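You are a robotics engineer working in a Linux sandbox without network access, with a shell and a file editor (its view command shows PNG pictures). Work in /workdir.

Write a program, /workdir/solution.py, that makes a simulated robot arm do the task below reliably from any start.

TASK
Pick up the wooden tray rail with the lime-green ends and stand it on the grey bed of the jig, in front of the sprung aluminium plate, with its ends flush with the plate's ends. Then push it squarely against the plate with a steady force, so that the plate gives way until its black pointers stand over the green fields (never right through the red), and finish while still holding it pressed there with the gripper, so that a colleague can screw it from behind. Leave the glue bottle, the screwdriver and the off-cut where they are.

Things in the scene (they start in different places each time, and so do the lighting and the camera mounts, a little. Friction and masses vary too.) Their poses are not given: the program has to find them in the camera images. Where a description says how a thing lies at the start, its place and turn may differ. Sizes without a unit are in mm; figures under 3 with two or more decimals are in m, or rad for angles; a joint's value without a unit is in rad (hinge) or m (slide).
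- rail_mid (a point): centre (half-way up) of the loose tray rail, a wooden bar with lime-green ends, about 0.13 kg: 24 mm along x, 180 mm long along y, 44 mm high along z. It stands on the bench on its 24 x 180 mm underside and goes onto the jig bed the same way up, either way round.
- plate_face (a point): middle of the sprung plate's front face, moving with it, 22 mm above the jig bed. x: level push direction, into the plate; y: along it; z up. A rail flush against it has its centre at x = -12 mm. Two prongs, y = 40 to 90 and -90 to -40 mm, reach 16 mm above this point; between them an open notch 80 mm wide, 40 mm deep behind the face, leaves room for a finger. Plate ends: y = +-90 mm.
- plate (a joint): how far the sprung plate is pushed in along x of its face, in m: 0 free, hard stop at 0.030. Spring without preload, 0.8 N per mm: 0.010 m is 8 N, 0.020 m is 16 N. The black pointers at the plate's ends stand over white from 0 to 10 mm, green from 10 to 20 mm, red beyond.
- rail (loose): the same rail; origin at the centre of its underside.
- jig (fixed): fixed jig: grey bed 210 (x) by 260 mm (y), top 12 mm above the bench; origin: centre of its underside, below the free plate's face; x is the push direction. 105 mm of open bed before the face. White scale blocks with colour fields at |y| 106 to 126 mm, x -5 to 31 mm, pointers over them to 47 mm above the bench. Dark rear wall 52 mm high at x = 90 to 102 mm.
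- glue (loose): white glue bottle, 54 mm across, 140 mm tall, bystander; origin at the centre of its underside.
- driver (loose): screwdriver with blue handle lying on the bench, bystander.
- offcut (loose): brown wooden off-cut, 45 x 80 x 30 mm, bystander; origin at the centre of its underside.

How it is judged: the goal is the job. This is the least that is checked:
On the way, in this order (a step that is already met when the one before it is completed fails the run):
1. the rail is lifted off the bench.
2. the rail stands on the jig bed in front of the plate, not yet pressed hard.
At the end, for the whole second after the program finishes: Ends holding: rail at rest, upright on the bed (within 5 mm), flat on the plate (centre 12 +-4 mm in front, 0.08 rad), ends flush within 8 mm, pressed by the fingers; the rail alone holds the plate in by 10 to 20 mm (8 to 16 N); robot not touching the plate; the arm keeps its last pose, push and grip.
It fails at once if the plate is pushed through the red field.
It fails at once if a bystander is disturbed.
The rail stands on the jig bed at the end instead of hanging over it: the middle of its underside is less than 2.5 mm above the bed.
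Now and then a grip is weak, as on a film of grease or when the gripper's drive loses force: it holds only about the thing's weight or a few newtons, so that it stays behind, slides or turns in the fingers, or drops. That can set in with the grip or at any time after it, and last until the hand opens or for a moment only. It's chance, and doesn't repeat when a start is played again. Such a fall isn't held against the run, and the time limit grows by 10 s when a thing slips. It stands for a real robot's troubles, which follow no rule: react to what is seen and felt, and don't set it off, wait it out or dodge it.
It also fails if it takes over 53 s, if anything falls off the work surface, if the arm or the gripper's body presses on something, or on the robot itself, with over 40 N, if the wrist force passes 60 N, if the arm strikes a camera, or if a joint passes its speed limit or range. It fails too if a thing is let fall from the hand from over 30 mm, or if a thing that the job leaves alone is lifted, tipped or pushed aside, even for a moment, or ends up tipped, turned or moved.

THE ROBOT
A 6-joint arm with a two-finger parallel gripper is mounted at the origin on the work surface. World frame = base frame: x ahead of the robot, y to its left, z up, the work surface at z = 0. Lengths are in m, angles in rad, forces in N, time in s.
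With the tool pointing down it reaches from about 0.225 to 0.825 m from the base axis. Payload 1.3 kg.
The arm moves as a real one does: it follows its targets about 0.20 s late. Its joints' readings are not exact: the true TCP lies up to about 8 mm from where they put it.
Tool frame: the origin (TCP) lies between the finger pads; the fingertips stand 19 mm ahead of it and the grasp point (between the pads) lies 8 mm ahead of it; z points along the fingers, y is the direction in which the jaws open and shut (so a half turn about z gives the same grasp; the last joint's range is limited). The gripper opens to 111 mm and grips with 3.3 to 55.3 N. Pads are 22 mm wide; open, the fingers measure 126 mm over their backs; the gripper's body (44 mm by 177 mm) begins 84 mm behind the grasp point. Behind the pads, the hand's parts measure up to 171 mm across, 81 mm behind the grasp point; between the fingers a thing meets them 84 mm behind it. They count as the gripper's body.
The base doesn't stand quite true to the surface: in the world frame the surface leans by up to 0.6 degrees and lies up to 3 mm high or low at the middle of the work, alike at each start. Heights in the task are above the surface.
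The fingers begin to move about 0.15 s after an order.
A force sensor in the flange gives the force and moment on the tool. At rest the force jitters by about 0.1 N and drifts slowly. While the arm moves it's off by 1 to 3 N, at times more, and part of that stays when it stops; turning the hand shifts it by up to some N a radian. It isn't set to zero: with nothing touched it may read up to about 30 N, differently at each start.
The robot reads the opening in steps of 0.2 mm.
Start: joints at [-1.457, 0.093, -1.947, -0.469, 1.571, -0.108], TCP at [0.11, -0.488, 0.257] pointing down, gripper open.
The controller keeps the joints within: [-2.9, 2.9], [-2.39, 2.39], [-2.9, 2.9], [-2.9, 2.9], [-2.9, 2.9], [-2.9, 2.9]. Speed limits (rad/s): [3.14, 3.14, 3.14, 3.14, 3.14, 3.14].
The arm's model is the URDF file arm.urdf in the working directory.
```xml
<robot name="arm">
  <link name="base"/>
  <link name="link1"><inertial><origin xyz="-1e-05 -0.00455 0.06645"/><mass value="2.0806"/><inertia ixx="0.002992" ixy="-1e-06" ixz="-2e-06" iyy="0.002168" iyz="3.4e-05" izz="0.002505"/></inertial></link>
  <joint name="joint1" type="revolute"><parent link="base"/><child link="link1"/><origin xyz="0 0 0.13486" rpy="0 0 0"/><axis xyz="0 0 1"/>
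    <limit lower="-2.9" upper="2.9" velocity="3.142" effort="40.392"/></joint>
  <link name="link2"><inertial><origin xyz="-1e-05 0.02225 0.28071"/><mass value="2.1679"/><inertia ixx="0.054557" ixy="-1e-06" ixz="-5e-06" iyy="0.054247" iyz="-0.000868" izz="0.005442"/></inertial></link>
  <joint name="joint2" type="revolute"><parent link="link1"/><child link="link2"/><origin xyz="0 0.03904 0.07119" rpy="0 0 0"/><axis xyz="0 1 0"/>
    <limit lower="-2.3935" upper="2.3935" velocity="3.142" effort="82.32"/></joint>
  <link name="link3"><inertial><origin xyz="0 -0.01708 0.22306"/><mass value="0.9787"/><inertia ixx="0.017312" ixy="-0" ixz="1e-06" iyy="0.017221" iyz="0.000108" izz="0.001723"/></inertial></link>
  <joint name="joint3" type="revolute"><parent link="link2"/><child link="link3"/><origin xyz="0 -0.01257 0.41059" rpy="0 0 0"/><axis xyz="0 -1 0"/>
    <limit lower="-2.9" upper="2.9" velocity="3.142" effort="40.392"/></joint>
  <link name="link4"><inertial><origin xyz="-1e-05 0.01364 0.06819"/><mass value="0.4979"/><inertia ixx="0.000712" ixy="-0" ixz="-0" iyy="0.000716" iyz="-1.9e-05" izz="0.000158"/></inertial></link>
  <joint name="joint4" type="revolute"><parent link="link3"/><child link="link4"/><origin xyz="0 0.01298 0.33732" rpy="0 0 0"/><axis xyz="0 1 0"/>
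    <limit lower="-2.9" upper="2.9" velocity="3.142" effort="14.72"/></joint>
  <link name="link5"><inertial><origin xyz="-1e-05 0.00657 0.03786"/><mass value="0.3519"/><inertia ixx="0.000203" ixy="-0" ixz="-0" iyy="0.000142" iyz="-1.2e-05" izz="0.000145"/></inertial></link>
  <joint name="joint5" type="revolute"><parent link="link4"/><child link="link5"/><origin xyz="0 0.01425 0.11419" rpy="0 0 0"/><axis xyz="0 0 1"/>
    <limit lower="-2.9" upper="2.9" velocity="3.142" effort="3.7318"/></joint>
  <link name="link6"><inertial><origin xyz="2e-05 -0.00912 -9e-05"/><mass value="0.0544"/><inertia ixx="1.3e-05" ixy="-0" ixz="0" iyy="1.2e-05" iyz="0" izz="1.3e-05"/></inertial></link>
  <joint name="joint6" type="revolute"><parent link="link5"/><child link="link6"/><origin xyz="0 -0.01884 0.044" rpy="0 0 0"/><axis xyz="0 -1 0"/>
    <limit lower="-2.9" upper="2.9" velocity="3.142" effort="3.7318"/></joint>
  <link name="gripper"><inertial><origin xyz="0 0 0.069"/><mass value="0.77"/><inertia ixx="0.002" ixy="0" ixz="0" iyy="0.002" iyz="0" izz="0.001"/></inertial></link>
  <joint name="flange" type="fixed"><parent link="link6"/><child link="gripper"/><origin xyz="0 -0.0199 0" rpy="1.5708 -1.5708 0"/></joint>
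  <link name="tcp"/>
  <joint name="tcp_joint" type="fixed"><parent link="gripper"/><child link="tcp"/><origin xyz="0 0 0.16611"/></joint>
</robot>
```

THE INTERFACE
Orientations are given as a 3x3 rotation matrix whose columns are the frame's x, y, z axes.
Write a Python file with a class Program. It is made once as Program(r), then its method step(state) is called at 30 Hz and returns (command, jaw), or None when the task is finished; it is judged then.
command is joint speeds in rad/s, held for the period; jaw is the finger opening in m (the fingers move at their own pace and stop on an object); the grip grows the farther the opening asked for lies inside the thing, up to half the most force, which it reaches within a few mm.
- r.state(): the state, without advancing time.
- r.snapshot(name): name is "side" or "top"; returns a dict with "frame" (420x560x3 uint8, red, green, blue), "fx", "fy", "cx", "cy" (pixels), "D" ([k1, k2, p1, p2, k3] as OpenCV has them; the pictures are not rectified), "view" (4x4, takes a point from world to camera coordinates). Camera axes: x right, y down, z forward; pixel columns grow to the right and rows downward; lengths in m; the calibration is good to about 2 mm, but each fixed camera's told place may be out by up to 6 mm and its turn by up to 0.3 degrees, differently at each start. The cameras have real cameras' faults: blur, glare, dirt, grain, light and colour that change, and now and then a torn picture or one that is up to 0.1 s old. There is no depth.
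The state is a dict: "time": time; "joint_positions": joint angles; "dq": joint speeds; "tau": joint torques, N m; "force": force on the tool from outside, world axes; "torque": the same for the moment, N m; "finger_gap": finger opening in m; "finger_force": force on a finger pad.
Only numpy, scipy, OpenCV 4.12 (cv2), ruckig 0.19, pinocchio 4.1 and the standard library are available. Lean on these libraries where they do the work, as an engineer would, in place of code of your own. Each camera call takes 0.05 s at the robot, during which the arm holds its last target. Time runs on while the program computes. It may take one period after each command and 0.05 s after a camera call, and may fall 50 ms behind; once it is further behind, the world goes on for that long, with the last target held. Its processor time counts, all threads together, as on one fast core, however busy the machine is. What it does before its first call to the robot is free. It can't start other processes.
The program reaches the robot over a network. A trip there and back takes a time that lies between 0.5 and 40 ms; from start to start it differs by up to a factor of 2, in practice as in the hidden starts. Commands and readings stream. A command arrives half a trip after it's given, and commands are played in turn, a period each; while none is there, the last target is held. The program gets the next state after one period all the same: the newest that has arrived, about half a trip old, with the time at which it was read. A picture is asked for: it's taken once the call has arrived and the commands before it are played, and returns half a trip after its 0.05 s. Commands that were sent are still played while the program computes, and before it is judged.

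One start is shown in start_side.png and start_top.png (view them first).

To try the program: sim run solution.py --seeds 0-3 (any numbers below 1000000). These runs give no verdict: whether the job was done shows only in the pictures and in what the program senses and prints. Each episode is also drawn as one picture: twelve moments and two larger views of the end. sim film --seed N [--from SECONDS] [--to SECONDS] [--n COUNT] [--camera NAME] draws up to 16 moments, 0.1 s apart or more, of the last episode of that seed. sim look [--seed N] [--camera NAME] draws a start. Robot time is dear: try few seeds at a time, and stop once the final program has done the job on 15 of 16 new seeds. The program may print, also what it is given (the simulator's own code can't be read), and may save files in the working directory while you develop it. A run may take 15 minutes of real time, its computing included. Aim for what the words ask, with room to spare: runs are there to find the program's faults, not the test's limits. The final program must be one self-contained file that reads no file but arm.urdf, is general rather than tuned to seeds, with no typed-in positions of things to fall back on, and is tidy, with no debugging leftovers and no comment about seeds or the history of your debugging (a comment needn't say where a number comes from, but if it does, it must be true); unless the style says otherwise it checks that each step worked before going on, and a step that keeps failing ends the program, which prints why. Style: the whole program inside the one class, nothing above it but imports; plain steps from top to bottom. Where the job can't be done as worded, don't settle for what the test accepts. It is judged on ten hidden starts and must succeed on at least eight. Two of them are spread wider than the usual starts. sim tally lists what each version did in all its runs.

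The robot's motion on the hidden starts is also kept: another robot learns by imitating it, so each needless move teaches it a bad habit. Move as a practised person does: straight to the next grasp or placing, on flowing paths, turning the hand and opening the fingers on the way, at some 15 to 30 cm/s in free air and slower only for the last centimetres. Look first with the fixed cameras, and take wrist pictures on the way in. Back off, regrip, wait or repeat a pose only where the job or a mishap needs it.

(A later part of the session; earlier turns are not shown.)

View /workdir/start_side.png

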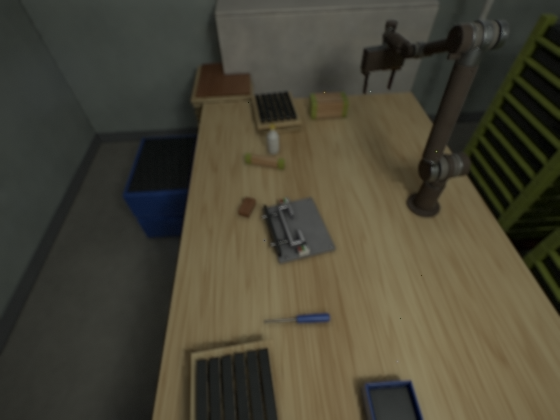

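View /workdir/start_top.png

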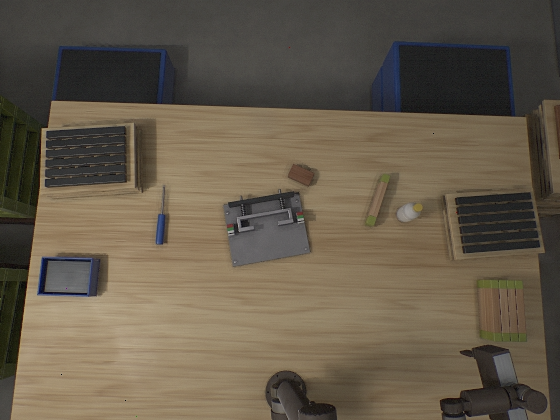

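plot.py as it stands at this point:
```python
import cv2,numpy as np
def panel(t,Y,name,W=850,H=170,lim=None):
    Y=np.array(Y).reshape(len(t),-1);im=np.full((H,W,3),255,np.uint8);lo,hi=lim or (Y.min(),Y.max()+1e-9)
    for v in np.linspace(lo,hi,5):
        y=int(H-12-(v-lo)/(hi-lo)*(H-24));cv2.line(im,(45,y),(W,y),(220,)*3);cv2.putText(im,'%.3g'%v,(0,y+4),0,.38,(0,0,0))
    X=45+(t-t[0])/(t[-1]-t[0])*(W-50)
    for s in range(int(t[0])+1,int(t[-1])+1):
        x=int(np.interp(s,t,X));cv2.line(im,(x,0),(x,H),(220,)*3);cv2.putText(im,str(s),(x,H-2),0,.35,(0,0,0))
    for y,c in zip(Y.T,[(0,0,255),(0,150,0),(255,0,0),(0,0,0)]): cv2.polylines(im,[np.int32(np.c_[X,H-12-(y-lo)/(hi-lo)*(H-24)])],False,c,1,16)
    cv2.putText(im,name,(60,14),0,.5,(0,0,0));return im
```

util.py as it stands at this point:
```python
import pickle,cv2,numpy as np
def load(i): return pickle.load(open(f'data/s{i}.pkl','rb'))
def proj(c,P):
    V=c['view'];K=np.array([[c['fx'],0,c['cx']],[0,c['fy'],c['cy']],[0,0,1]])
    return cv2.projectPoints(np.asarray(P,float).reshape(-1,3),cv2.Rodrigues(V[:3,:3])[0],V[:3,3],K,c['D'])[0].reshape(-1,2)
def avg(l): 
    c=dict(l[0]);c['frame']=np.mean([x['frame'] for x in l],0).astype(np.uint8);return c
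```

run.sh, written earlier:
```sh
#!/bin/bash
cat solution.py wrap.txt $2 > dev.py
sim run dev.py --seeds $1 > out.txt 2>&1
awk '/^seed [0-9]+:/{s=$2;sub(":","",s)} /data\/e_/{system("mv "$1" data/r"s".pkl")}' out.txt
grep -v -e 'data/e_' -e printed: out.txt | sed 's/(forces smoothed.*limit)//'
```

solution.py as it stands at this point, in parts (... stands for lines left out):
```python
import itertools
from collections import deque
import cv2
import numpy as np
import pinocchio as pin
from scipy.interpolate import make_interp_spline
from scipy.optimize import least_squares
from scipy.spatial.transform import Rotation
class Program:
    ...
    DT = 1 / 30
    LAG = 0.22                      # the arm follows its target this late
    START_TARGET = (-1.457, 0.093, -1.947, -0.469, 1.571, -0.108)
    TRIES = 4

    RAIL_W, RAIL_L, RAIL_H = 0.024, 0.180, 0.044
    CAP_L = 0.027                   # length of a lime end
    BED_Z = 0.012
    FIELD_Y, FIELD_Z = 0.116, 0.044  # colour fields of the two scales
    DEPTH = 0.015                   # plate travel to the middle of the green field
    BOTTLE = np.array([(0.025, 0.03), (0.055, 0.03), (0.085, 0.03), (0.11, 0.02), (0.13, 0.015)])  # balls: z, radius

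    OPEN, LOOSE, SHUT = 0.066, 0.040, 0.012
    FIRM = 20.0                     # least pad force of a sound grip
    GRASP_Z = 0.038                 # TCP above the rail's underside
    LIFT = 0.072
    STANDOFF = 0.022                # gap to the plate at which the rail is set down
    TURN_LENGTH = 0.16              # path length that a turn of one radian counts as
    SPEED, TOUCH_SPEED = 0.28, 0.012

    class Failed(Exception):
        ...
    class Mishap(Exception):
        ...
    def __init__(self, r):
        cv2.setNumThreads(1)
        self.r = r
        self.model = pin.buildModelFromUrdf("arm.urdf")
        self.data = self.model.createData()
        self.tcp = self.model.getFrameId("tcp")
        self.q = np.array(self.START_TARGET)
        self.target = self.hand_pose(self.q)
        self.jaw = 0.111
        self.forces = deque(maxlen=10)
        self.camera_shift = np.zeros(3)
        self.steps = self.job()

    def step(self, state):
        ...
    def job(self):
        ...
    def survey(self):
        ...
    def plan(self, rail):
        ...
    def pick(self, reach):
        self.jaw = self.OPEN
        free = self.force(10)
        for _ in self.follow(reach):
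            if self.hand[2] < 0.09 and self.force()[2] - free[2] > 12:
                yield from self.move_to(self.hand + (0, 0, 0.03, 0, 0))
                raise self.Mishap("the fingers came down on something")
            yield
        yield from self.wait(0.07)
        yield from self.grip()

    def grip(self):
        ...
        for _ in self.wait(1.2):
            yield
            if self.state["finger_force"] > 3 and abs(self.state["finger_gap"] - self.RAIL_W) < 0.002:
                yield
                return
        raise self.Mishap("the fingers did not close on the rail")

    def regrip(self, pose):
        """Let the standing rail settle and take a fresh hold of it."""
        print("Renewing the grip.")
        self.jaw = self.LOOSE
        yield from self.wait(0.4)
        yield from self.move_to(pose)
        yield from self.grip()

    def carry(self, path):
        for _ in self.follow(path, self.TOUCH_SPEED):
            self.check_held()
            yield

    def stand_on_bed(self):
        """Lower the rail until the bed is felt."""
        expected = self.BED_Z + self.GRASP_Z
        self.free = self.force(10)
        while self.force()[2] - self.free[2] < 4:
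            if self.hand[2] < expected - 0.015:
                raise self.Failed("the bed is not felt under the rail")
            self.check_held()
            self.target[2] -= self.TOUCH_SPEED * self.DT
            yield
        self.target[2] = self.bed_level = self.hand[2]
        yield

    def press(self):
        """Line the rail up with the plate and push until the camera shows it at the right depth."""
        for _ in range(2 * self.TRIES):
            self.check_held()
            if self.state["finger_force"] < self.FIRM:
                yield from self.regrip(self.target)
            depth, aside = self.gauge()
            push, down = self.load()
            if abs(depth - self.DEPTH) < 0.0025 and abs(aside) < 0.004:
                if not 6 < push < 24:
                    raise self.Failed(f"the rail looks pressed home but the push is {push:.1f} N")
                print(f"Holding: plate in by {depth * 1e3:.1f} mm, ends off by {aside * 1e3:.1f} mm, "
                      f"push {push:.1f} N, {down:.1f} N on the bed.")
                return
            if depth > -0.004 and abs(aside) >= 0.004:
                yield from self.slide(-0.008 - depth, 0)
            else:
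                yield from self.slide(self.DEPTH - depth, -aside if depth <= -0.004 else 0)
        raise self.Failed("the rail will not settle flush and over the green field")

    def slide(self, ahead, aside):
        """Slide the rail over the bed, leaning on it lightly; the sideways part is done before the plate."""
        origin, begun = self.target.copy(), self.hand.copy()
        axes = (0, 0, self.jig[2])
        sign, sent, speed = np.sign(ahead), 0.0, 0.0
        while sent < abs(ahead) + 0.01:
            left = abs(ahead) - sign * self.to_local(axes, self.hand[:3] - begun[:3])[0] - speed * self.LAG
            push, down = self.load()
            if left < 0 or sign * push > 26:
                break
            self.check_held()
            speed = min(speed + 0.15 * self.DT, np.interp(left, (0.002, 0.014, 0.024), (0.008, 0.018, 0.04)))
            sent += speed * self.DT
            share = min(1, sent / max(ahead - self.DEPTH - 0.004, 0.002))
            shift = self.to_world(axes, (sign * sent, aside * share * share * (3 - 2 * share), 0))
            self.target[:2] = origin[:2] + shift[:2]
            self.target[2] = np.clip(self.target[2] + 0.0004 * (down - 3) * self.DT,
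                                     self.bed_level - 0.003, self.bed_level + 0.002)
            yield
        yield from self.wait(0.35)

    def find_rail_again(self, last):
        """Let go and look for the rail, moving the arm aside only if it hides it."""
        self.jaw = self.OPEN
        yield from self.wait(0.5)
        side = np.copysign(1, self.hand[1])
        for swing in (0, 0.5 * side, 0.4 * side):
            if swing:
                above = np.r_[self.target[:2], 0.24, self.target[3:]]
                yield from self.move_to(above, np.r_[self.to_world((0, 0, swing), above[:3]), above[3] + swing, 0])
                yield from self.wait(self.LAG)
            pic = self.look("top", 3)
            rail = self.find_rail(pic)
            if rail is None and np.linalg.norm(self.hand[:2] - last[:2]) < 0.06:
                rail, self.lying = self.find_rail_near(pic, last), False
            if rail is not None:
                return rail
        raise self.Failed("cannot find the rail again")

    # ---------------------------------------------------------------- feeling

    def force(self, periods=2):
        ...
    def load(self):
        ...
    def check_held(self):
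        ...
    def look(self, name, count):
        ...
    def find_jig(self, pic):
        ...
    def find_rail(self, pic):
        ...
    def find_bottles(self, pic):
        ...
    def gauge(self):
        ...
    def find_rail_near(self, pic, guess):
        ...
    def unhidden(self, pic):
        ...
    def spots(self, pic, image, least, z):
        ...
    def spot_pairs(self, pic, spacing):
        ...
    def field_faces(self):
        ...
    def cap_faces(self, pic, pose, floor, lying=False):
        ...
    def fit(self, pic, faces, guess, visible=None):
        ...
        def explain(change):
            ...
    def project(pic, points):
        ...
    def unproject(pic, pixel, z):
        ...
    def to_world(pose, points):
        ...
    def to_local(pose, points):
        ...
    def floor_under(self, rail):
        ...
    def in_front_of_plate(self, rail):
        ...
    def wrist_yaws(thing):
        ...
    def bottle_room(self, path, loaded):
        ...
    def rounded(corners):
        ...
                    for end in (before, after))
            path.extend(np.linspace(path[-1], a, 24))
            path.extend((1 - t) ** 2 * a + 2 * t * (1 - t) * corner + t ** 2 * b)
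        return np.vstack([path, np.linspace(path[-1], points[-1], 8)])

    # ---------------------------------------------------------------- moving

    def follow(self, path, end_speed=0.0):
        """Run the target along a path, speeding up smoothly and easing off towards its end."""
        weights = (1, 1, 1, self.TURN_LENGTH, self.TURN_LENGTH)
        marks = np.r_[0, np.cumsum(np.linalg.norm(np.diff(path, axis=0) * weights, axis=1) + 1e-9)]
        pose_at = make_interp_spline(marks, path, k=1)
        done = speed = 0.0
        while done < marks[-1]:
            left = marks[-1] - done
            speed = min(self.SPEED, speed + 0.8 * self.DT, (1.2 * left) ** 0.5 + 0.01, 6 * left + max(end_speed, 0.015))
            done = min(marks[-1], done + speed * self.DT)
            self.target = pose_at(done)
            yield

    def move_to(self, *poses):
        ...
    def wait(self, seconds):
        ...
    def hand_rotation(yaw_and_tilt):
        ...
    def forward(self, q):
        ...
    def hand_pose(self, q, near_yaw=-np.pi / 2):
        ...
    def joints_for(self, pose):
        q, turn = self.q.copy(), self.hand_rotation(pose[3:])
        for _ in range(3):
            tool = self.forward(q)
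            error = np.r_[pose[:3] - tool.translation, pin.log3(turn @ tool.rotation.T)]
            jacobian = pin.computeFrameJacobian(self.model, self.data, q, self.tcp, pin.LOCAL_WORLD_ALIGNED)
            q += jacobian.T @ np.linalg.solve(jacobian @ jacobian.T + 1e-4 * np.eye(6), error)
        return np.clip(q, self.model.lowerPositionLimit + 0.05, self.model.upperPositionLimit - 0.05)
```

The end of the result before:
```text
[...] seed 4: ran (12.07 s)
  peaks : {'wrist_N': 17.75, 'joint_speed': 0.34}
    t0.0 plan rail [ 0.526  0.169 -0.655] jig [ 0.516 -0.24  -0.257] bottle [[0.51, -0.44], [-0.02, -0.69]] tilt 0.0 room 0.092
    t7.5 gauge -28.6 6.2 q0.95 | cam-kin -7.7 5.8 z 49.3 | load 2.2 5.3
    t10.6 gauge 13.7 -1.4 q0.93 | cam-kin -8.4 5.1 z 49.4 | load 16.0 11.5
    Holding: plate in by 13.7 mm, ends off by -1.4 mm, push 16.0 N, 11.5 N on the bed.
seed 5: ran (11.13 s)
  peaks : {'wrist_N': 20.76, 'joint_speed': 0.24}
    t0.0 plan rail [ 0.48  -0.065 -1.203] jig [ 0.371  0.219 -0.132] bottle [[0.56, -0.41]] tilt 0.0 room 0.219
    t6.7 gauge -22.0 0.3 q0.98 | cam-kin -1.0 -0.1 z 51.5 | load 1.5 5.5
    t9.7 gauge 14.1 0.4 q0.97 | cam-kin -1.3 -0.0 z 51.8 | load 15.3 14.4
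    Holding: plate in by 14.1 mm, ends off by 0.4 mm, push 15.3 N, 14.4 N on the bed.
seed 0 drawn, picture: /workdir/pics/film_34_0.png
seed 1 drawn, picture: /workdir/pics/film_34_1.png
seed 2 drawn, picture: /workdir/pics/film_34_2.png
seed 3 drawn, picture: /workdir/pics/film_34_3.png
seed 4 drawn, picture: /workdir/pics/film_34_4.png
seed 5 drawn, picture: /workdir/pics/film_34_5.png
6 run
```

```bash
cd /workdir; cat > pl.py <<'E'
import sys
from plot import *;from util import *
cols=[];ims=[]
for f in sys.argv[2:]:
    L,pics,jig,free=pickle.load(open(f'data/r{f}.pkl','rb'));L=[l for l in L if l['time']>float(sys.argv[1])];g=lambda k:np.array([l[k] for l in L]);t=g('time')
    c,s=np.cos(jig[2]),np.sin(jig[2]);R=np.array([[c,-s,0],[s,c,0],[0,0,1]]);loc=lambda P:(P[:,:3]-[*jig[:2],0])@R*1e3
    W=1700//len(sys.argv[2:]);P=lambda *a,**k:panel(t,*a,W=W,H=150,**k)
    v=np.linalg.norm(np.gradient(g('p')[:,:3],t+np.arange(len(t))*1e-6,axis=0),axis=1)
    cols.append(np.vstack([P((g('force')-free)@R,'F '+f),P((g('torque')-g('torque')[0])@R,'T'),P(np.c_[loc(g('p'))[:,:2],loc(g('cmd'))[:,:2]],'xy meas(r,g) cmd(b,k)',lim=(-45,15)),P(np.c_[g('p')[:,2],g('cmd')[:,2]]*1e3,'z',lim=(30,62)),P(v,'speed',lim=(0,.4)),P(g('finger_gap')*1e3,'gap'),P(g('finger_force'),'ff')]))
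    row=[]
    for p in pics[-2:]:
        u,v=cv2.projectPoints(p['hand'][None,:3]@p['view'][:3,:3].T+p['view'][:3,3],np.zeros(3),np.zeros(3),p['K'],p['D'])[0].ravel()
        row.append(cv2.resize(cv2.getRectSubPix(p['rgb'],(101,101),(int(u),int(v)))[...,::-1],None,fx=5,fy=5,interpolation=2))
    ims.append(np.vstack(row))
cv2.imwrite('pics/z.png',np.hstack(cols));cv2.imwrite('pics/z2.png',np.hstack(ims))
E
python3 pl.py 3 2 3 5
```

View /workdir/pics/z.png

View /workdir/pics/z2.png

View /workdir/pics/film_34_2.png

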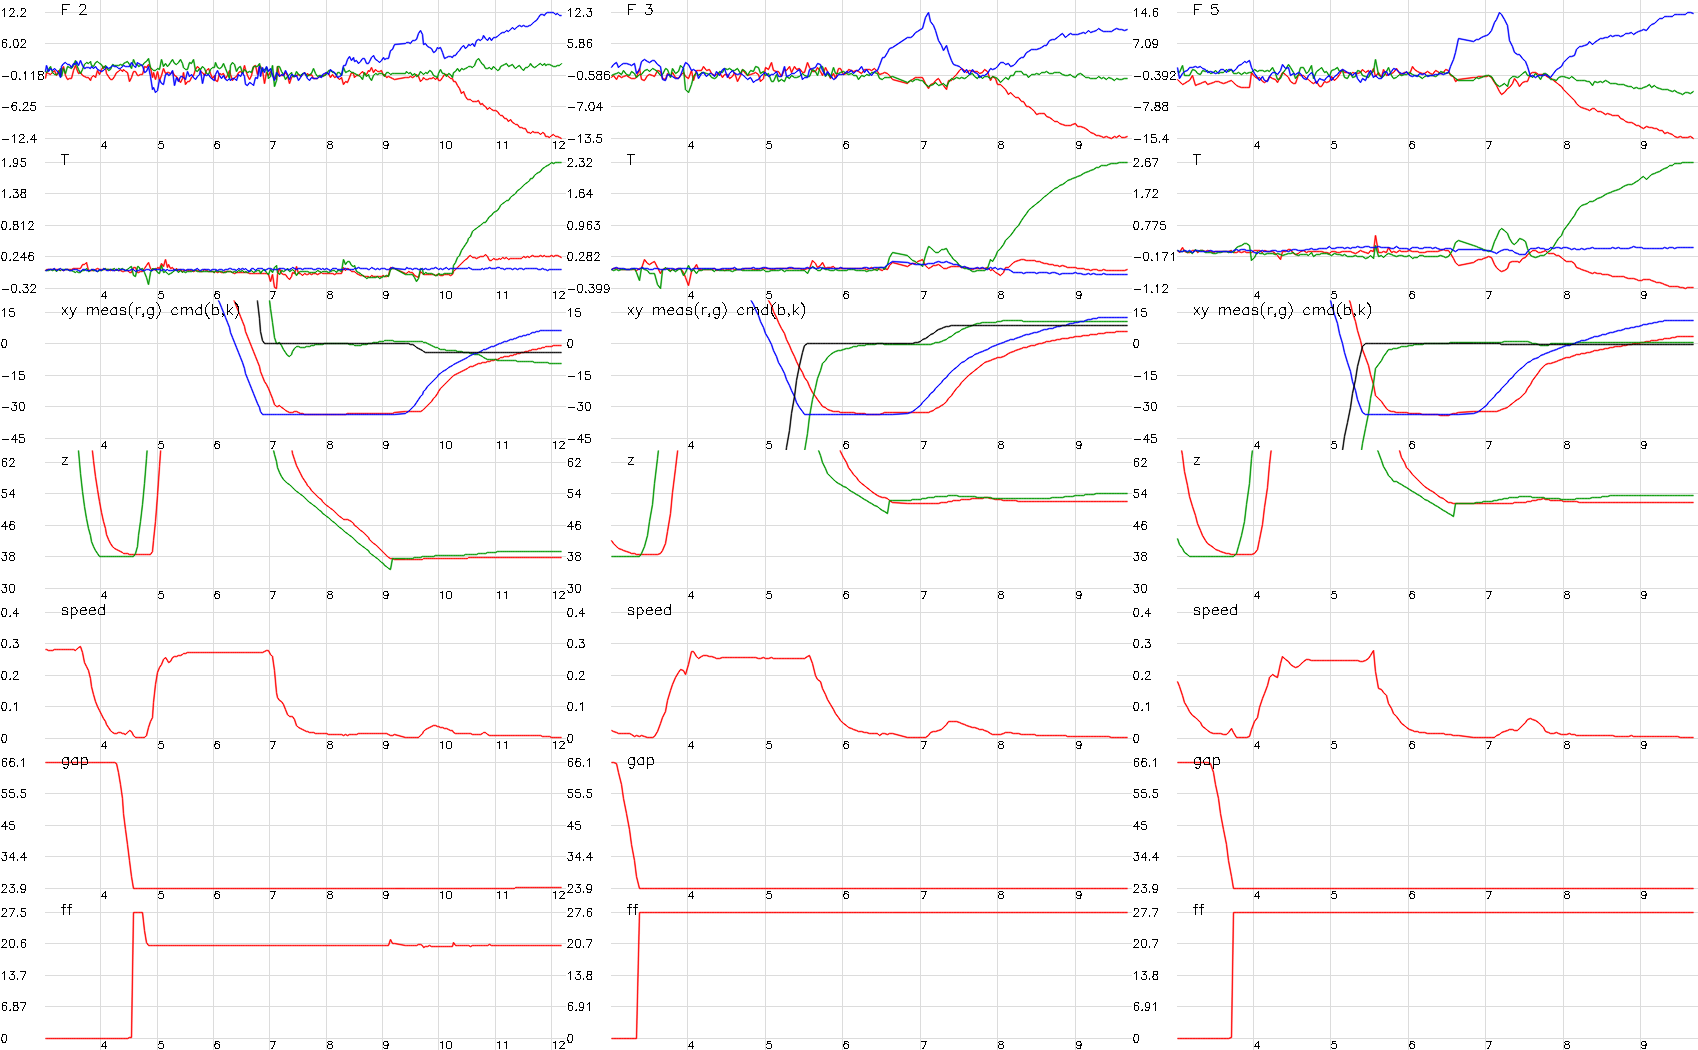

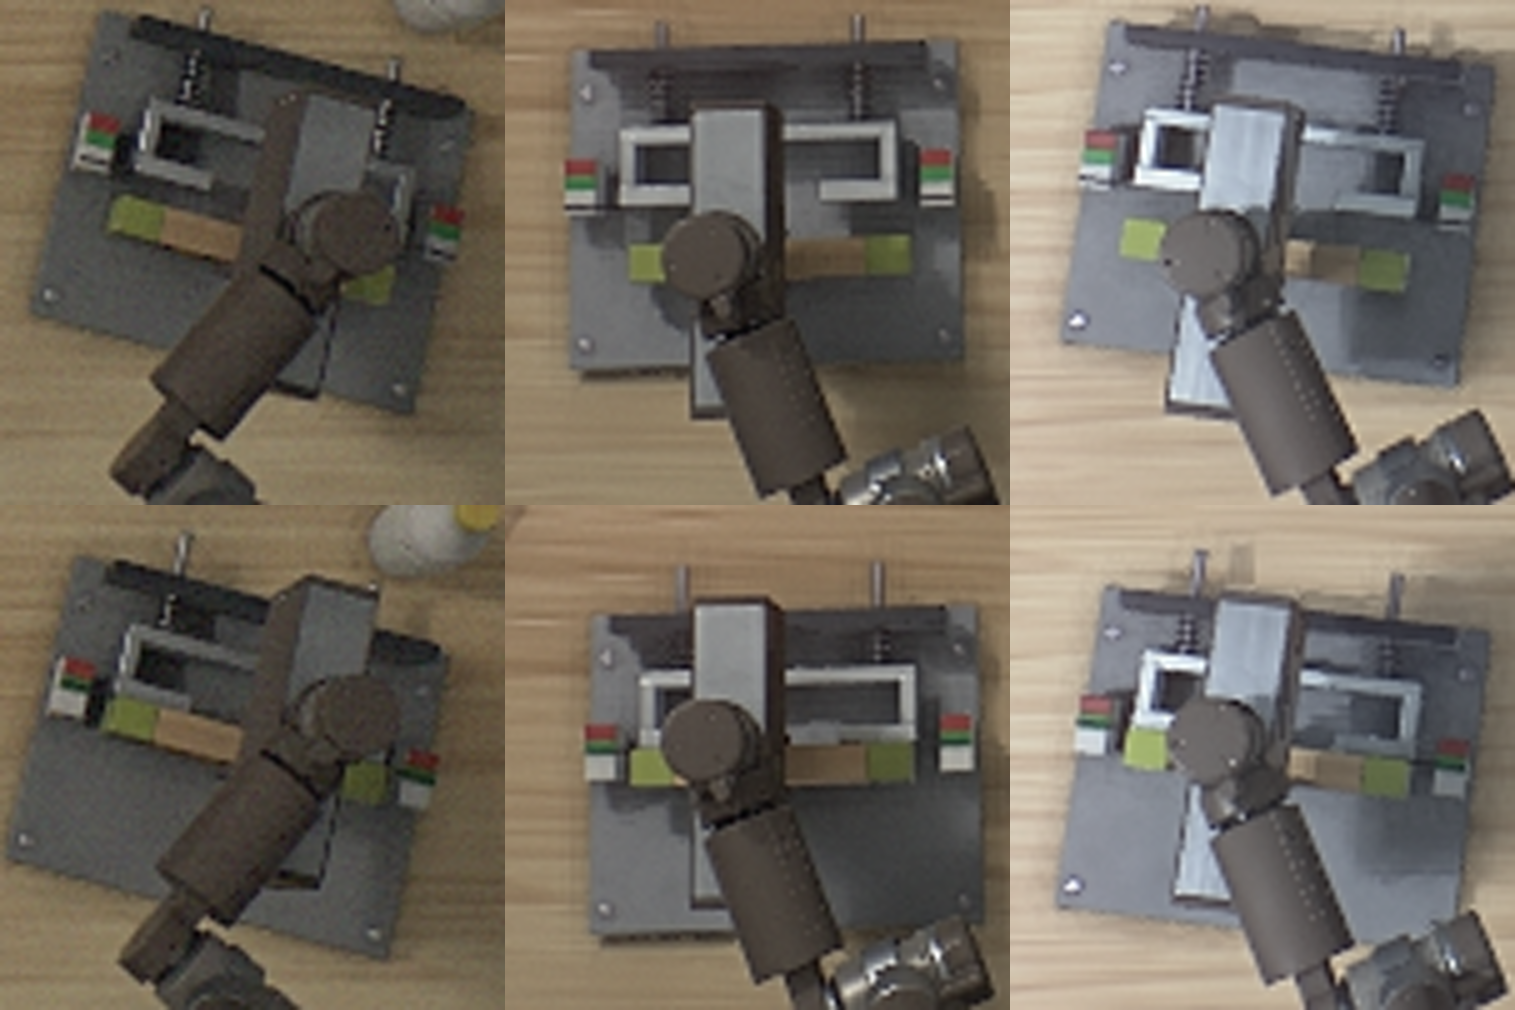

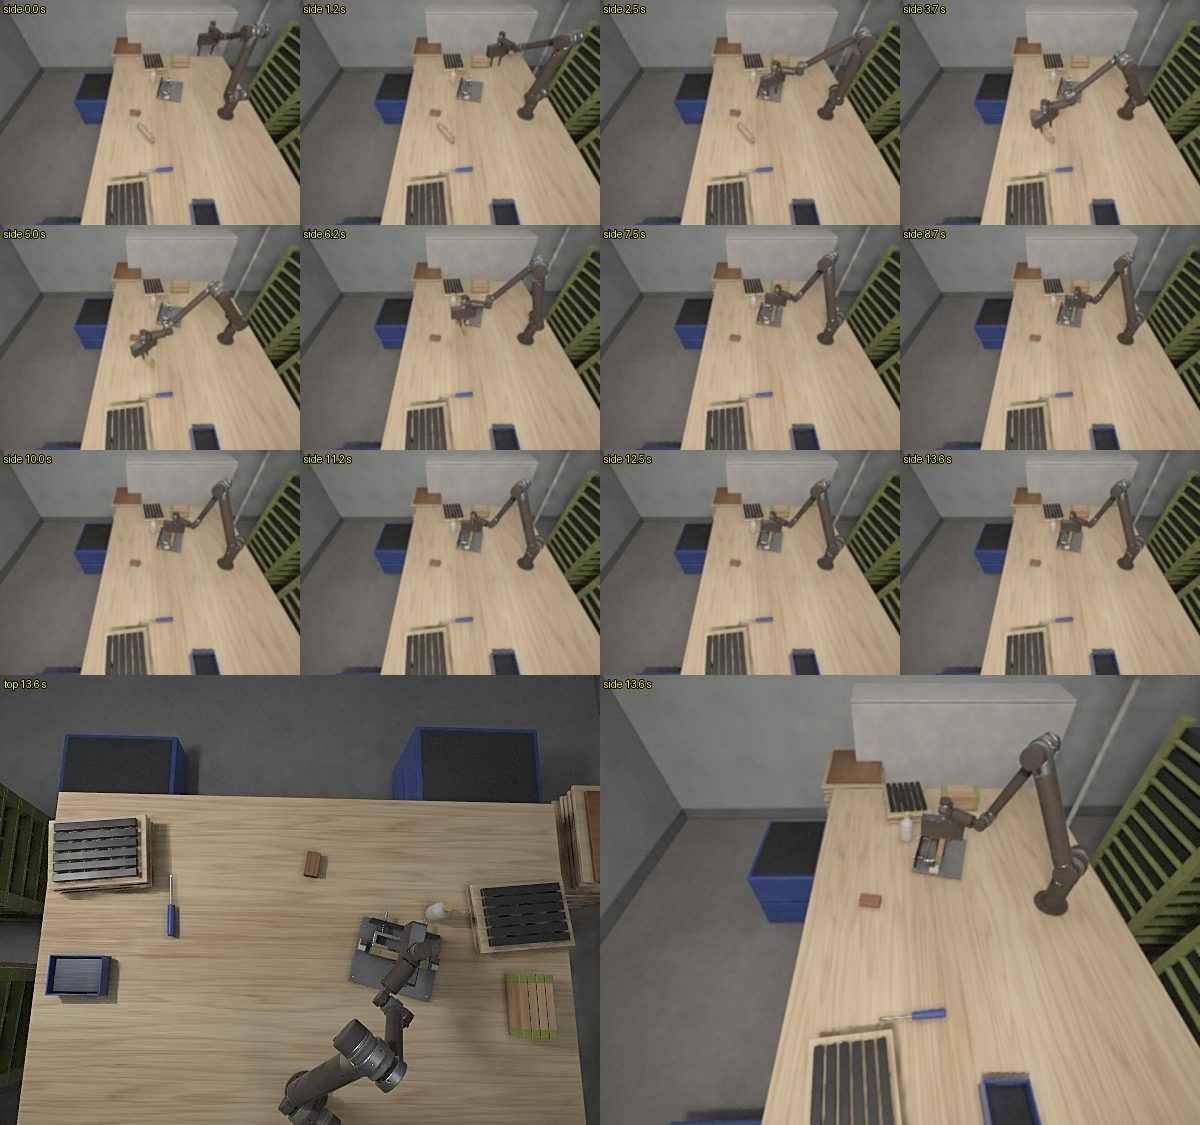

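```bash
cd /workdir; python3 - <<'E'
from util import *; from solution import *
np.set_printoptions(precision=2,suppress=True,linewidth=200)
p=Program(None);T=[];E=[]
for s in range(6):
    L,pics,jig,free=pickle.load(open(f'data/r{s}.pkl','rb'));l=L[-1];q=l['joint_positions'];p.q=q;e=p.joints_for(l['cmd'])-q
    J=pin.computeFrameJacobian(p.model,p.data,q,p.tcp,pin.LOCAL_WORLD_ALIGNED);F=-(l['force']-free)
    t=J.T@np.r_[F,np.cross([0,0,-.015],F)];print(t,e*1e3);T.append(t);E.append(e)
T=np.array(T);E=np.array(E);print((T*T).sum(0)/(T*E).sum(0))
E
```

```text
[-0.17  3.64  3.57 -1.58  0.22  0.  ] [-0.48  3.1   8.13 -4.89  3.04  2.62]
[-0.32  3.21  4.1  -1.42  0.19 -0.  ] [-2.17  3.25  8.84 -3.8  -0.52 -0.9 ]
[ 1.19  3.52  3.16 -0.87  0.83  0.  ] [ 8.43  2.33  8.15 -2.92 17.84  8.31]
[-2.22  1.69  4.59 -1.47 -0.77 -0.  ] [-5.68  1.96  8.91 -3.44 -9.58 -6.84]
[-0.16  3.87  4.3  -1.8   0.28  0.  ] [ 0.91  2.9   9.29 -5.45  6.12  8.23]
[-2.61  3.56  4.65 -1.18 -0.92 -0.  ] [-6.57  3.66 10.64 -3.45 -7.66 -0.89]
[ 329.66 1155.73  455.11  348.79   72.83    0.28]
```

```bash
cd /workdir; cat > ed.py <<'E'
s=open('solution.py').read()
def sub(a,b,new):
    global s
    i=s.index(a);j=s.index(b,i);s=s[:i]+new+s[j:]
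def rep(a,b):
    global s
    assert s.count(a)==1,(a,s.count(a));s=s.replace(a,b)
def save(): open('solution.py','w').write(s)
E
python3 - <<'E'
from ed import *
rep("    TRIES = 4\n","    JOINT_STIFFNESS = (400, 1150, 460, 350, 100, 100)  # N m per rad\n    TRIES = 4\n")
rep("    DEPTH = 0.015 ","    SPRING = 800                    # N per m\n    DEPTH = 0.015 ")
rep("FIRM = 20.0","FIRM = 25.5")
rep("        self.jaw = 0.111\n","        self.jaw = 0.111\n        self.thrust = np.zeros(3)   # force for which the joints' give is allowed\n")
rep("        return np.clip(q, self.model","        q += jacobian[:3].T @ self.thrust / self.JOINT_STIFFNESS\n        return np.clip(q, self.model")
rep("speed = min(self.SPEED, speed + 0.8 * self.DT, (1.2 * left) ** 0.5 + 0.01, 6 * left + max(end_speed, 0.015))","speed = min(self.SPEED, speed + 0.6 * self.DT, min((0.6 * left) ** 0.5, 7 * left) + self.TOUCH_SPEED)")
rep("def follow(self, path, end_speed=0.0)","def follow(self, path)")
rep("        self.jaw = self.OPEN\n        yield from self.wait(0.5)","        self.jaw, self.thrust = self.OPEN, np.zeros(3)\n        yield from self.wait(0.5)")
sub("    def regrip","    def find_rail_again",'''    def regrip(self, pose):
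        """Let the standing rail settle and take a fresh hold of it."""
        print("The grip gave way: renewing it.")
        self.jaw = self.LOOSE
        yield from self.wait(0.3)
        yield from self.move_to(pose)
        yield from self.wait(0.1)
        yield from self.grip()

    def carry(self, path):
        """Carry the rail; if the grip fades as it leaves the bench, put it back and grip anew."""
        for _ in range(self.TRIES):
            for _ in self.follow(path):
                self.check_held()
                if self.state["finger_force"] < self.FIRM and np.linalg.norm((self.target - path[0])[:3]) < 0.022:
                    break
                yield
            else:
                return
            yield from self.move_to(path[0])
            yield from self.wait(0.1)
            yield from self.regrip(path[0])
        raise self.Failed("the grip stays weak")

    def stand_on_bed(self):
        """Lower the rail until the bed is felt; if it has shifted in the fingers, seat it and grip anew."""
        expected = self.BED_Z + self.GRASP_Z
        self.free = self.force(6)
        while self.load()[1] < 4 and self.target[2] > expected - 0.012:
            self.check_held()
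            self.target[2] -= self.TOUCH_SPEED * self.DT
            yield
        self.target[2] = self.hand[2] - 0.0005
        if abs(self.hand[2] - expected) < 0.006 and self.weakest > self.FIRM:
            return True
        yield from self.regrip(np.r_[self.target[:2], expected, self.target[3:]])
        return False

    def press(self):
        """Line the rail up with the plate and push until the camera shows it at the right depth."""
        for _ in range(2 * self.TRIES):
            yield
            self.check_held()
            if self.weakest < self.FIRM:
                yield from self.regrip(self.target)
            depth, aside = self.gauge()
            push, _ = self.load()
            flush = abs(aside) < 0.005
            if flush and abs(depth - self.DEPTH) < 0.0025:
                if not 6 < push < 24:
                    raise self.Failed(f"the rail looks pressed home but the push is {push:.1f} N")
                print(f"Holding: plate in by {depth * 1e3:.1f} mm, ends off by {aside * 1e3:.1f} mm, {push:.1f} N.")
                return
            if depth < -0.005:
                yield from self.slide(depth, self.DEPTH, -aside)
            else:
                yield from self.slide(depth, self.DEPTH if flush else -0.012, 0)
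        raise self.Failed("the rail will not settle flush and over the green field")

    def slide(self, depth, goal, aside):
        """Slide the rail to a depth, leaning lightly on the bed; the sideways part is done before the plate."""
        origin, begun, thrust = self.target.copy(), self.hand.copy(), np.linalg.norm(self.thrust)
        ahead, across = self.to_world((0, 0, self.jig[2]), np.eye(3)[:2])
        sign, length = np.sign(goal - depth), abs(goal - depth)
        sent = speed = rise = 0.0
        while sent < length + 0.006:
            left = length - sign * (self.hand - begun)[:3] @ ahead - speed * self.LAG
            push, down = self.load()
            if left < 0 or sign * push > 24:
                break
            self.check_held()
            speed = min(speed + 0.15 * self.DT, np.interp(left, (0.002, 0.014, 0.024), (0.009, 0.018, 0.04)))
            sent += speed * self.DT
            if sent > min(0.012, length / 2):
                rise = np.clip(rise + 0.0005 * (down - 5) * self.DT, -0.004, 0.002)
            share = min(1, sent / max(-depth - 0.004, 0.002))
            self.target[:3] = origin[:3] + sign * sent * ahead + aside * share ** 2 * (3 - 2 * share) * across
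            self.target[2] += rise
            self.thrust = max(0, thrust + self.SPRING * (max(depth + sign * sent, 0) - max(depth, 0))) * ahead
            yield
        yield from self.wait(0.3)

''')
rep('''        if abs(self.hand[2] - expected) < 0.006 and self.weakest > self.FIRM:
            return True
        yield from self.regrip(np.r_[self.target[:2], expected, self.target[3:]])
        return False
''','''        if abs(self.hand[2] - expected) > 0.006 or self.weakest < self.FIRM:
            yield from self.regrip(np.r_[self.target[:2], expected, self.target[3:]])
''')
rep('''< 0.002:
                yield
''','''< 0.002:
                yield
                self.weakest = np.inf
''')
rep('''        try:
            next(''','''        self.weakest = min(self.weakest, state["finger_force"])
        try:
            next(''')
rep("        self.forces = deque","        self.weakest = np.inf       # least pad force since the last grip\n        self.forces = deque")
save()
E
sed -i "s/\]<20/]<26/g; s/if w: print('weak %.1f-%.1f'%(w\[0\],w\[-1\]))/if w: print('weak %.1f-%.1f'%(w[0],w[-1]),np.median([l['finger_force'] for l in s.log if l['time'] in w]))/" wrap.txt; sed -i 's/-e printed:/-e printed: -e drawn/' run.sh; ./run.sh 6-13
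```

```text
seed 6: ran (11.62 s)
  peaks : {'wrist_N': 14.95, 'joint_speed': 0.43}
    t0.0 plan rail [ 0.568  0.086 -1.203] jig [ 0.437 -0.199 -0.072] bottle [[0.49, -0.43]] tilt 0.0 room 0.135
    t7.7 gauge -23.6 5.1 q0.93 | cam-kin -2.6 4.6 z 48.6 | load 1.5 6.0
    t10.2 gauge 14.0 -0.9 q0.94 | cam-kin -3.2 4.6 z 49.0 | load 14.4 6.3
    Holding: plate in by 14.0 mm, ends off by -0.9 mm, 14.4 N.
seed 7: ran (10.62 s)
  peaks : {'wrist_N': 12.59, 'joint_speed': 0.53}
    t0.0 plan rail [ 0.523 -0.057  1.381] jig [ 0.508  0.191 -0.162] bottle [[0.57, -0.45]] tilt 0.0 room 0.260
    t6.9 gauge -23.5 -6.5 q0.99 | cam-kin -2.8 -6.1 z 52.0 | load 2.1 5.9
    t9.2 gauge 14.9 2.6 q0.98 | cam-kin -2.8 -5.5 z 52.3 | load 12.4 3.1
    Holding: plate in by 14.9 mm, ends off by 2.6 mm, 12.4 N.
seed 8: ran (11.32 s)
  peaks : {'wrist_N': 14.62, 'joint_speed': 0.24}
    t0.0 plan rail [0.524 0.138 0.548] jig [ 0.493 -0.132  0.17 ] bottle [[0.55, -0.42]] tilt 0.0 room 0.175
    t7.4 gauge -26.3 -2.2 q0.98 | cam-kin -5.9 -1.7 z 49.0 | load 1.7 6.6
    t9.9 gauge 14.2 0.7 q0.97 | cam-kin -6.6 -2.0 z 49.3 | load 13.4 6.5
    Holding: plate in by 14.2 mm, ends off by 0.7 mm, 13.4 N.
seed 9: ran (10.66 s)
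  peaks : {'wrist_N': 15.06, 'joint_speed': 0.4}
    t0.0 plan rail [ 0.653 -0.129  0.961] jig [0.645 0.104 0.164] bottle [[0.55, -0.43], [-0.02, -0.68], [0.09, -0.67], [0.09, -0.67], [0.22, 0.81], [0.54, -0.66]] tilt 0.0 room 0.156
    t6.8 gauge -18.3 2.8 q0.83 | cam-kin 2.4 2.9 z 51.3 | load 2.8 6.1
    t9.2 gauge 14.3 2.5 q0.84 | cam-kin 1.9 3.2 z 51.5 | load 14.4 6.7
    Holding: plate in by 14.3 mm, ends off by 2.5 mm, 14.4 N.
seed 10: ran (11.23 s)
  peaks : {'wrist_N': 14.71, 'joint_speed': 0.25}
    t0.0 plan rail [0.478 0.108 0.996] jig [ 0.515 -0.144 -0.215] bottle [[0.54, -0.39]] tilt 0.0 room 0.151
    t7.2 gauge -26.7 -2.3 q0.98 | cam-kin -6.1 -2.6 z 49.4 | load 2.0 5.8
    t9.8 gauge 14.1 0.5 q0.98 | cam-kin -6.8 -2.8 z 49.7 | load 14.8 5.6
    Holding: plate in by 14.1 mm, ends off by 0.5 mm, 14.8 N.
seed 11: ran (12.5 s)
  peaks : {'wrist_N': 13.79, 'joint_speed': 0.28}
    t0.0 plan rail [0.489 0.285 0.387] jig [ 0.58  -0.209 -0.281] bottle [[0.63, -0.46]] tilt 0.0 room 0.164
    t8.6 gauge -24.0 -0.9 q0.78 | cam-kin -3.7 -1.3 z 48.6 | load 1.7 6.4
    t11.0 gauge 13.9 -1.6 q0.86 | cam-kin -4.4 -1.3 z 48.8 | load 12.5 5.4
    Holding: plate in by 13.9 mm, ends off by -1.6 mm, 12.5 N.
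seed 12: ran (10.7 s)
  peaks : {'wrist_N': 14.89, 'joint_speed': 0.35}
    t0.0 plan rail [ 0.538 -0.063 -0.865] jig [ 0.444  0.233 -0.196] bottle [[0.59, -0.46], [-0.03, -0.55]] tilt 0.0 room 0.135
    t6.9 gauge -21.3 -0.8 q0.94 | cam-kin -0.7 -1.4 z 51.6 | load 1.9 6.0
    t9.2 gauge 14.2 0.4 q0.97 | cam-kin -1.2 -1.1 z 51.8 | load 14.3 7.1
    Holding: plate in by 14.2 mm, ends off by 0.4 mm, 14.3 N.
seed 13: ran (10.46 s)
  peaks : {'wrist_N': 14.41, 'joint_speed': 0.37}
    t0.0 plan rail [ 0.437 -0.134 -0.823] jig [ 0.38   0.255 -0.143] bottle [[0.54, -0.44]] tilt 0.0 room 0.206
    t6.7 gauge -22.8 -1.6 q0.85 | cam-kin -2.4 -2.5 z 52.2 | load 2.3 7.4
    t9.0 gauge 14.4 0.3 q0.86 | cam-kin -2.7 -1.7 z 52.5 | load 13.2 6.3
    Holding: plate in by 14.4 mm, ends off by 0.3 mm, 13.2 N.
8 run
```

```bash
cd /workdir; cat > drop.txt <<'E'

Base2=Program
class Program(Base2):
    t0=None
    def carry(s,path):
        if s.t0 is None:
            T=np.linalg.norm((path[-1]-path[0])[:2])/.27+.6
            s.t0=s.state['time']+T*((path[0,0]*12345.6)%1);print('forced drop at %.1f (carry from %.1f)'%(s.t0,s.state['time']))
        yield from super().carry(path)
    def step(s,st):
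        o=super().step(st)
        if o and s.t0 and s.t0<st['time']<s.t0+.22: return o[0],.027
        return o
E
./run.sh 14-19 drop.txt; grep drawn out.txt
```

```text
seed 14: ran (16.02 s)
  peaks : {'wrist_N': 14.12, 'joint_speed': 0.37}
    t0.0 plan rail [ 0.435 -0.264 -0.771] jig [0.45  0.066 0.219] bottle [[0.56, -0.39]] tilt 0.0 room 0.066
    forced drop at 3.8 (carry from 3.2)
    Trying again: the rail slipped out of the fingers.
    t6.9 plan rail [ 0.451 -0.216 -0.876] jig [0.45  0.066 0.219] bottle [[0.56, -0.39]] tilt 0.0 room 0.091
    t12.2 gauge -23.6 -0.3 q0.97 | cam-kin -3.1 0.2 z 51.1 | load 2.2 6.5
    t14.6 gauge 14.9 -0.4 q0.96 | cam-kin -2.9 0.3 z 51.5 | load 13.4 4.9
    Holding: plate in by 14.9 mm, ends off by -0.4 mm, 13.4 N.
seed 15: ran (16.22 s)
  peaks : {'wrist_N': 29.02, 'joint_speed': 0.3}
    t0.0 plan rail [0.592 0.127 0.282] jig [ 0.576 -0.258 -0.274] bottle [[0.54, -0.44]] tilt 0.0 room 0.074
    forced drop at 6.3 (carry from 4.5)
    The grip gave way: renewing it.
    Trying again: the rail slipped out of the fingers.
    t8.6 plan rail [ 0.525 -0.26  -0.227] jig [ 0.576 -0.258 -0.274] bottle [[0.54, -0.44]] tilt 0.0 room 0.065
    t12.3 gauge -24.1 5.1 q0.95 | cam-kin -4.9 3.2 z 50.4 | load 1.4 5.7
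    t14.8 gauge 12.6 -4.1 q0.93 | cam-kin -7.2 3.4 z 50.6 | load 13.5 5.6
    Holding: plate in by 12.6 mm, ends off by -4.1 mm, 13.5 N.
    weak 6.7-8.6 5.798704984918004
seed 16: ran (14.61 s)
  peaks : {'wrist_N': 14.95, 'joint_speed': 0.24}
    t0.0 plan rail [ 0.499 -0.121 -0.017] jig [ 0.575  0.164 -0.094] bottle [[0.6, -0.44], [-0.03, -0.55], [-0.03, -0.55], [-0.03, -0.7]] tilt 0.0 room 0.136
    forced drop at 4.3 (carry from 3.6)
    Trying again: the rail slipped out of the fingers.
    t5.3 plan rail [ 0.509 -0.034 -0.062] jig [ 0.575  0.164 -0.094] bottle [[0.6, -0.44], [-0.03, -0.55], [-0.03, -0.55], [-0.03, -0.7]] tilt 0.0 room 0.300
    The grip gave way: renewing it.
    t10.7 gauge -23.8 2.1 q0.91 | cam-kin -1.8 2.2 z 49.6 | load 0.4 2.1
    t13.2 gauge 14.2 0.5 q0.91 | cam-kin -2.3 2.3 z 49.8 | load 14.7 5.8
    Holding: plate in by 14.2 mm, ends off by 0.5 mm, 14.7 N.
seed 17: ran (14.69 s)
  peaks : {'wrist_N': 15.71, 'joint_speed': 0.34}
    t0.0 plan rail [ 0.47   0.098 -0.881] jig [ 0.631 -0.227 -0.08 ] bottle [[0.5, -0.47]] tilt 0.0 room 0.143
    forced drop at 4.5 (carry from 4.4)
    Trying again: the rail slipped out of the fingers.
    t5.5 plan rail [ 0.462  0.101 -0.881] jig [ 0.631 -0.227 -0.08 ] bottle [[0.5, -0.47]] tilt 0.0 room 0.143
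    t10.6 gauge -26.6 8.2 q0.97 | cam-kin -6.8 8.0 z 50.6 | load 2.2 5.4
    t13.2 gauge 13.6 -0.0 q0.98 | cam-kin -7.8 7.8 z 51.1 | load 14.0 6.4
    Holding: plate in by 13.6 mm, ends off by -0.0 mm, 14.0 N.
seed 18: ran (16.13 s)
  peaks : {'wrist_N': 14.49, 'joint_speed': 0.3}
    t0.0 plan rail [ 0.425 -0.187  0.292] jig [ 0.586  0.196 -0.252] bottle [[0.48, -0.47]] tilt 0.0 room 0.164
    forced drop at 3.6 (carry from 3.3)
    Trying again: the rail slipped out of the fingers.
    t6.8 plan rail [ 0.423 -0.185  0.266] jig [ 0.586  0.196 -0.252] bottle [[0.48, -0.47]] tilt 0.0 room 0.166
    t12.3 gauge -23.8 -5.7 q0.97 | cam-kin -3.1 -6.2 z 53.1 | load 2.3 5.6
    t14.7 gauge 14.1 0.9 q0.97 | cam-kin -3.7 -6.3 z 53.4 | load 13.8 4.9
    Holding: plate in by 14.1 mm, ends off by 0.9 mm, 13.8 N.
seed 19: ran (17.67 s)
  peaks : {'wrist_N': 7.8, 'joint_speed': 0.32}
    t0.0 plan rail [ 0.51  -0.043 -0.575] jig [ 0.43   0.263 -0.26 ] bottle [[0.59, -0.43]] tilt 0.0 room 0.240
    forced drop at 5.4 (carry from 3.9)
    Trying again: the rail slipped out of the fingers.
    t8.8 plan rail [ 0.343  0.259 -0.211] jig [ 0.43   0.263 -0.26 ] bottle [[0.59, -0.43]] tilt 0.0 room 0.610
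    Trying again: the fingers did not close on the rail.
    t12.5 plan rail [ 0.35   0.254 -0.211] jig [ 0.43   0.263 -0.26 ] bottle [[0.59, -0.43]] tilt 0.0 room 0.608
    Trying again: the fingers did not close on the rail.
    t14.7 plan rail [ 0.357  0.251 -0.211] jig [ 0.43   0.263 -0.26 ] bottle [[0.59, -0.43]] tilt 0.0 room 0.603
    Stopped: the fingers did not close on the rail, after 4 tries.
    weak 6.2-6.8 3.4461405698675662
6 run
seed 14 drawn, picture: /workdir/pics/film_48_14.png
seed 15 drawn, picture: /workdir/pics/film_48_15.png
seed 16 drawn, picture: /workdir/pics/film_48_16.png
seed 17 drawn, picture: /workdir/pics/film_48_17.png
seed 18 drawn, picture: /workdir/pics/film_48_18.png
seed 19 drawn, picture: /workdir/pics/film_48_19.png
```

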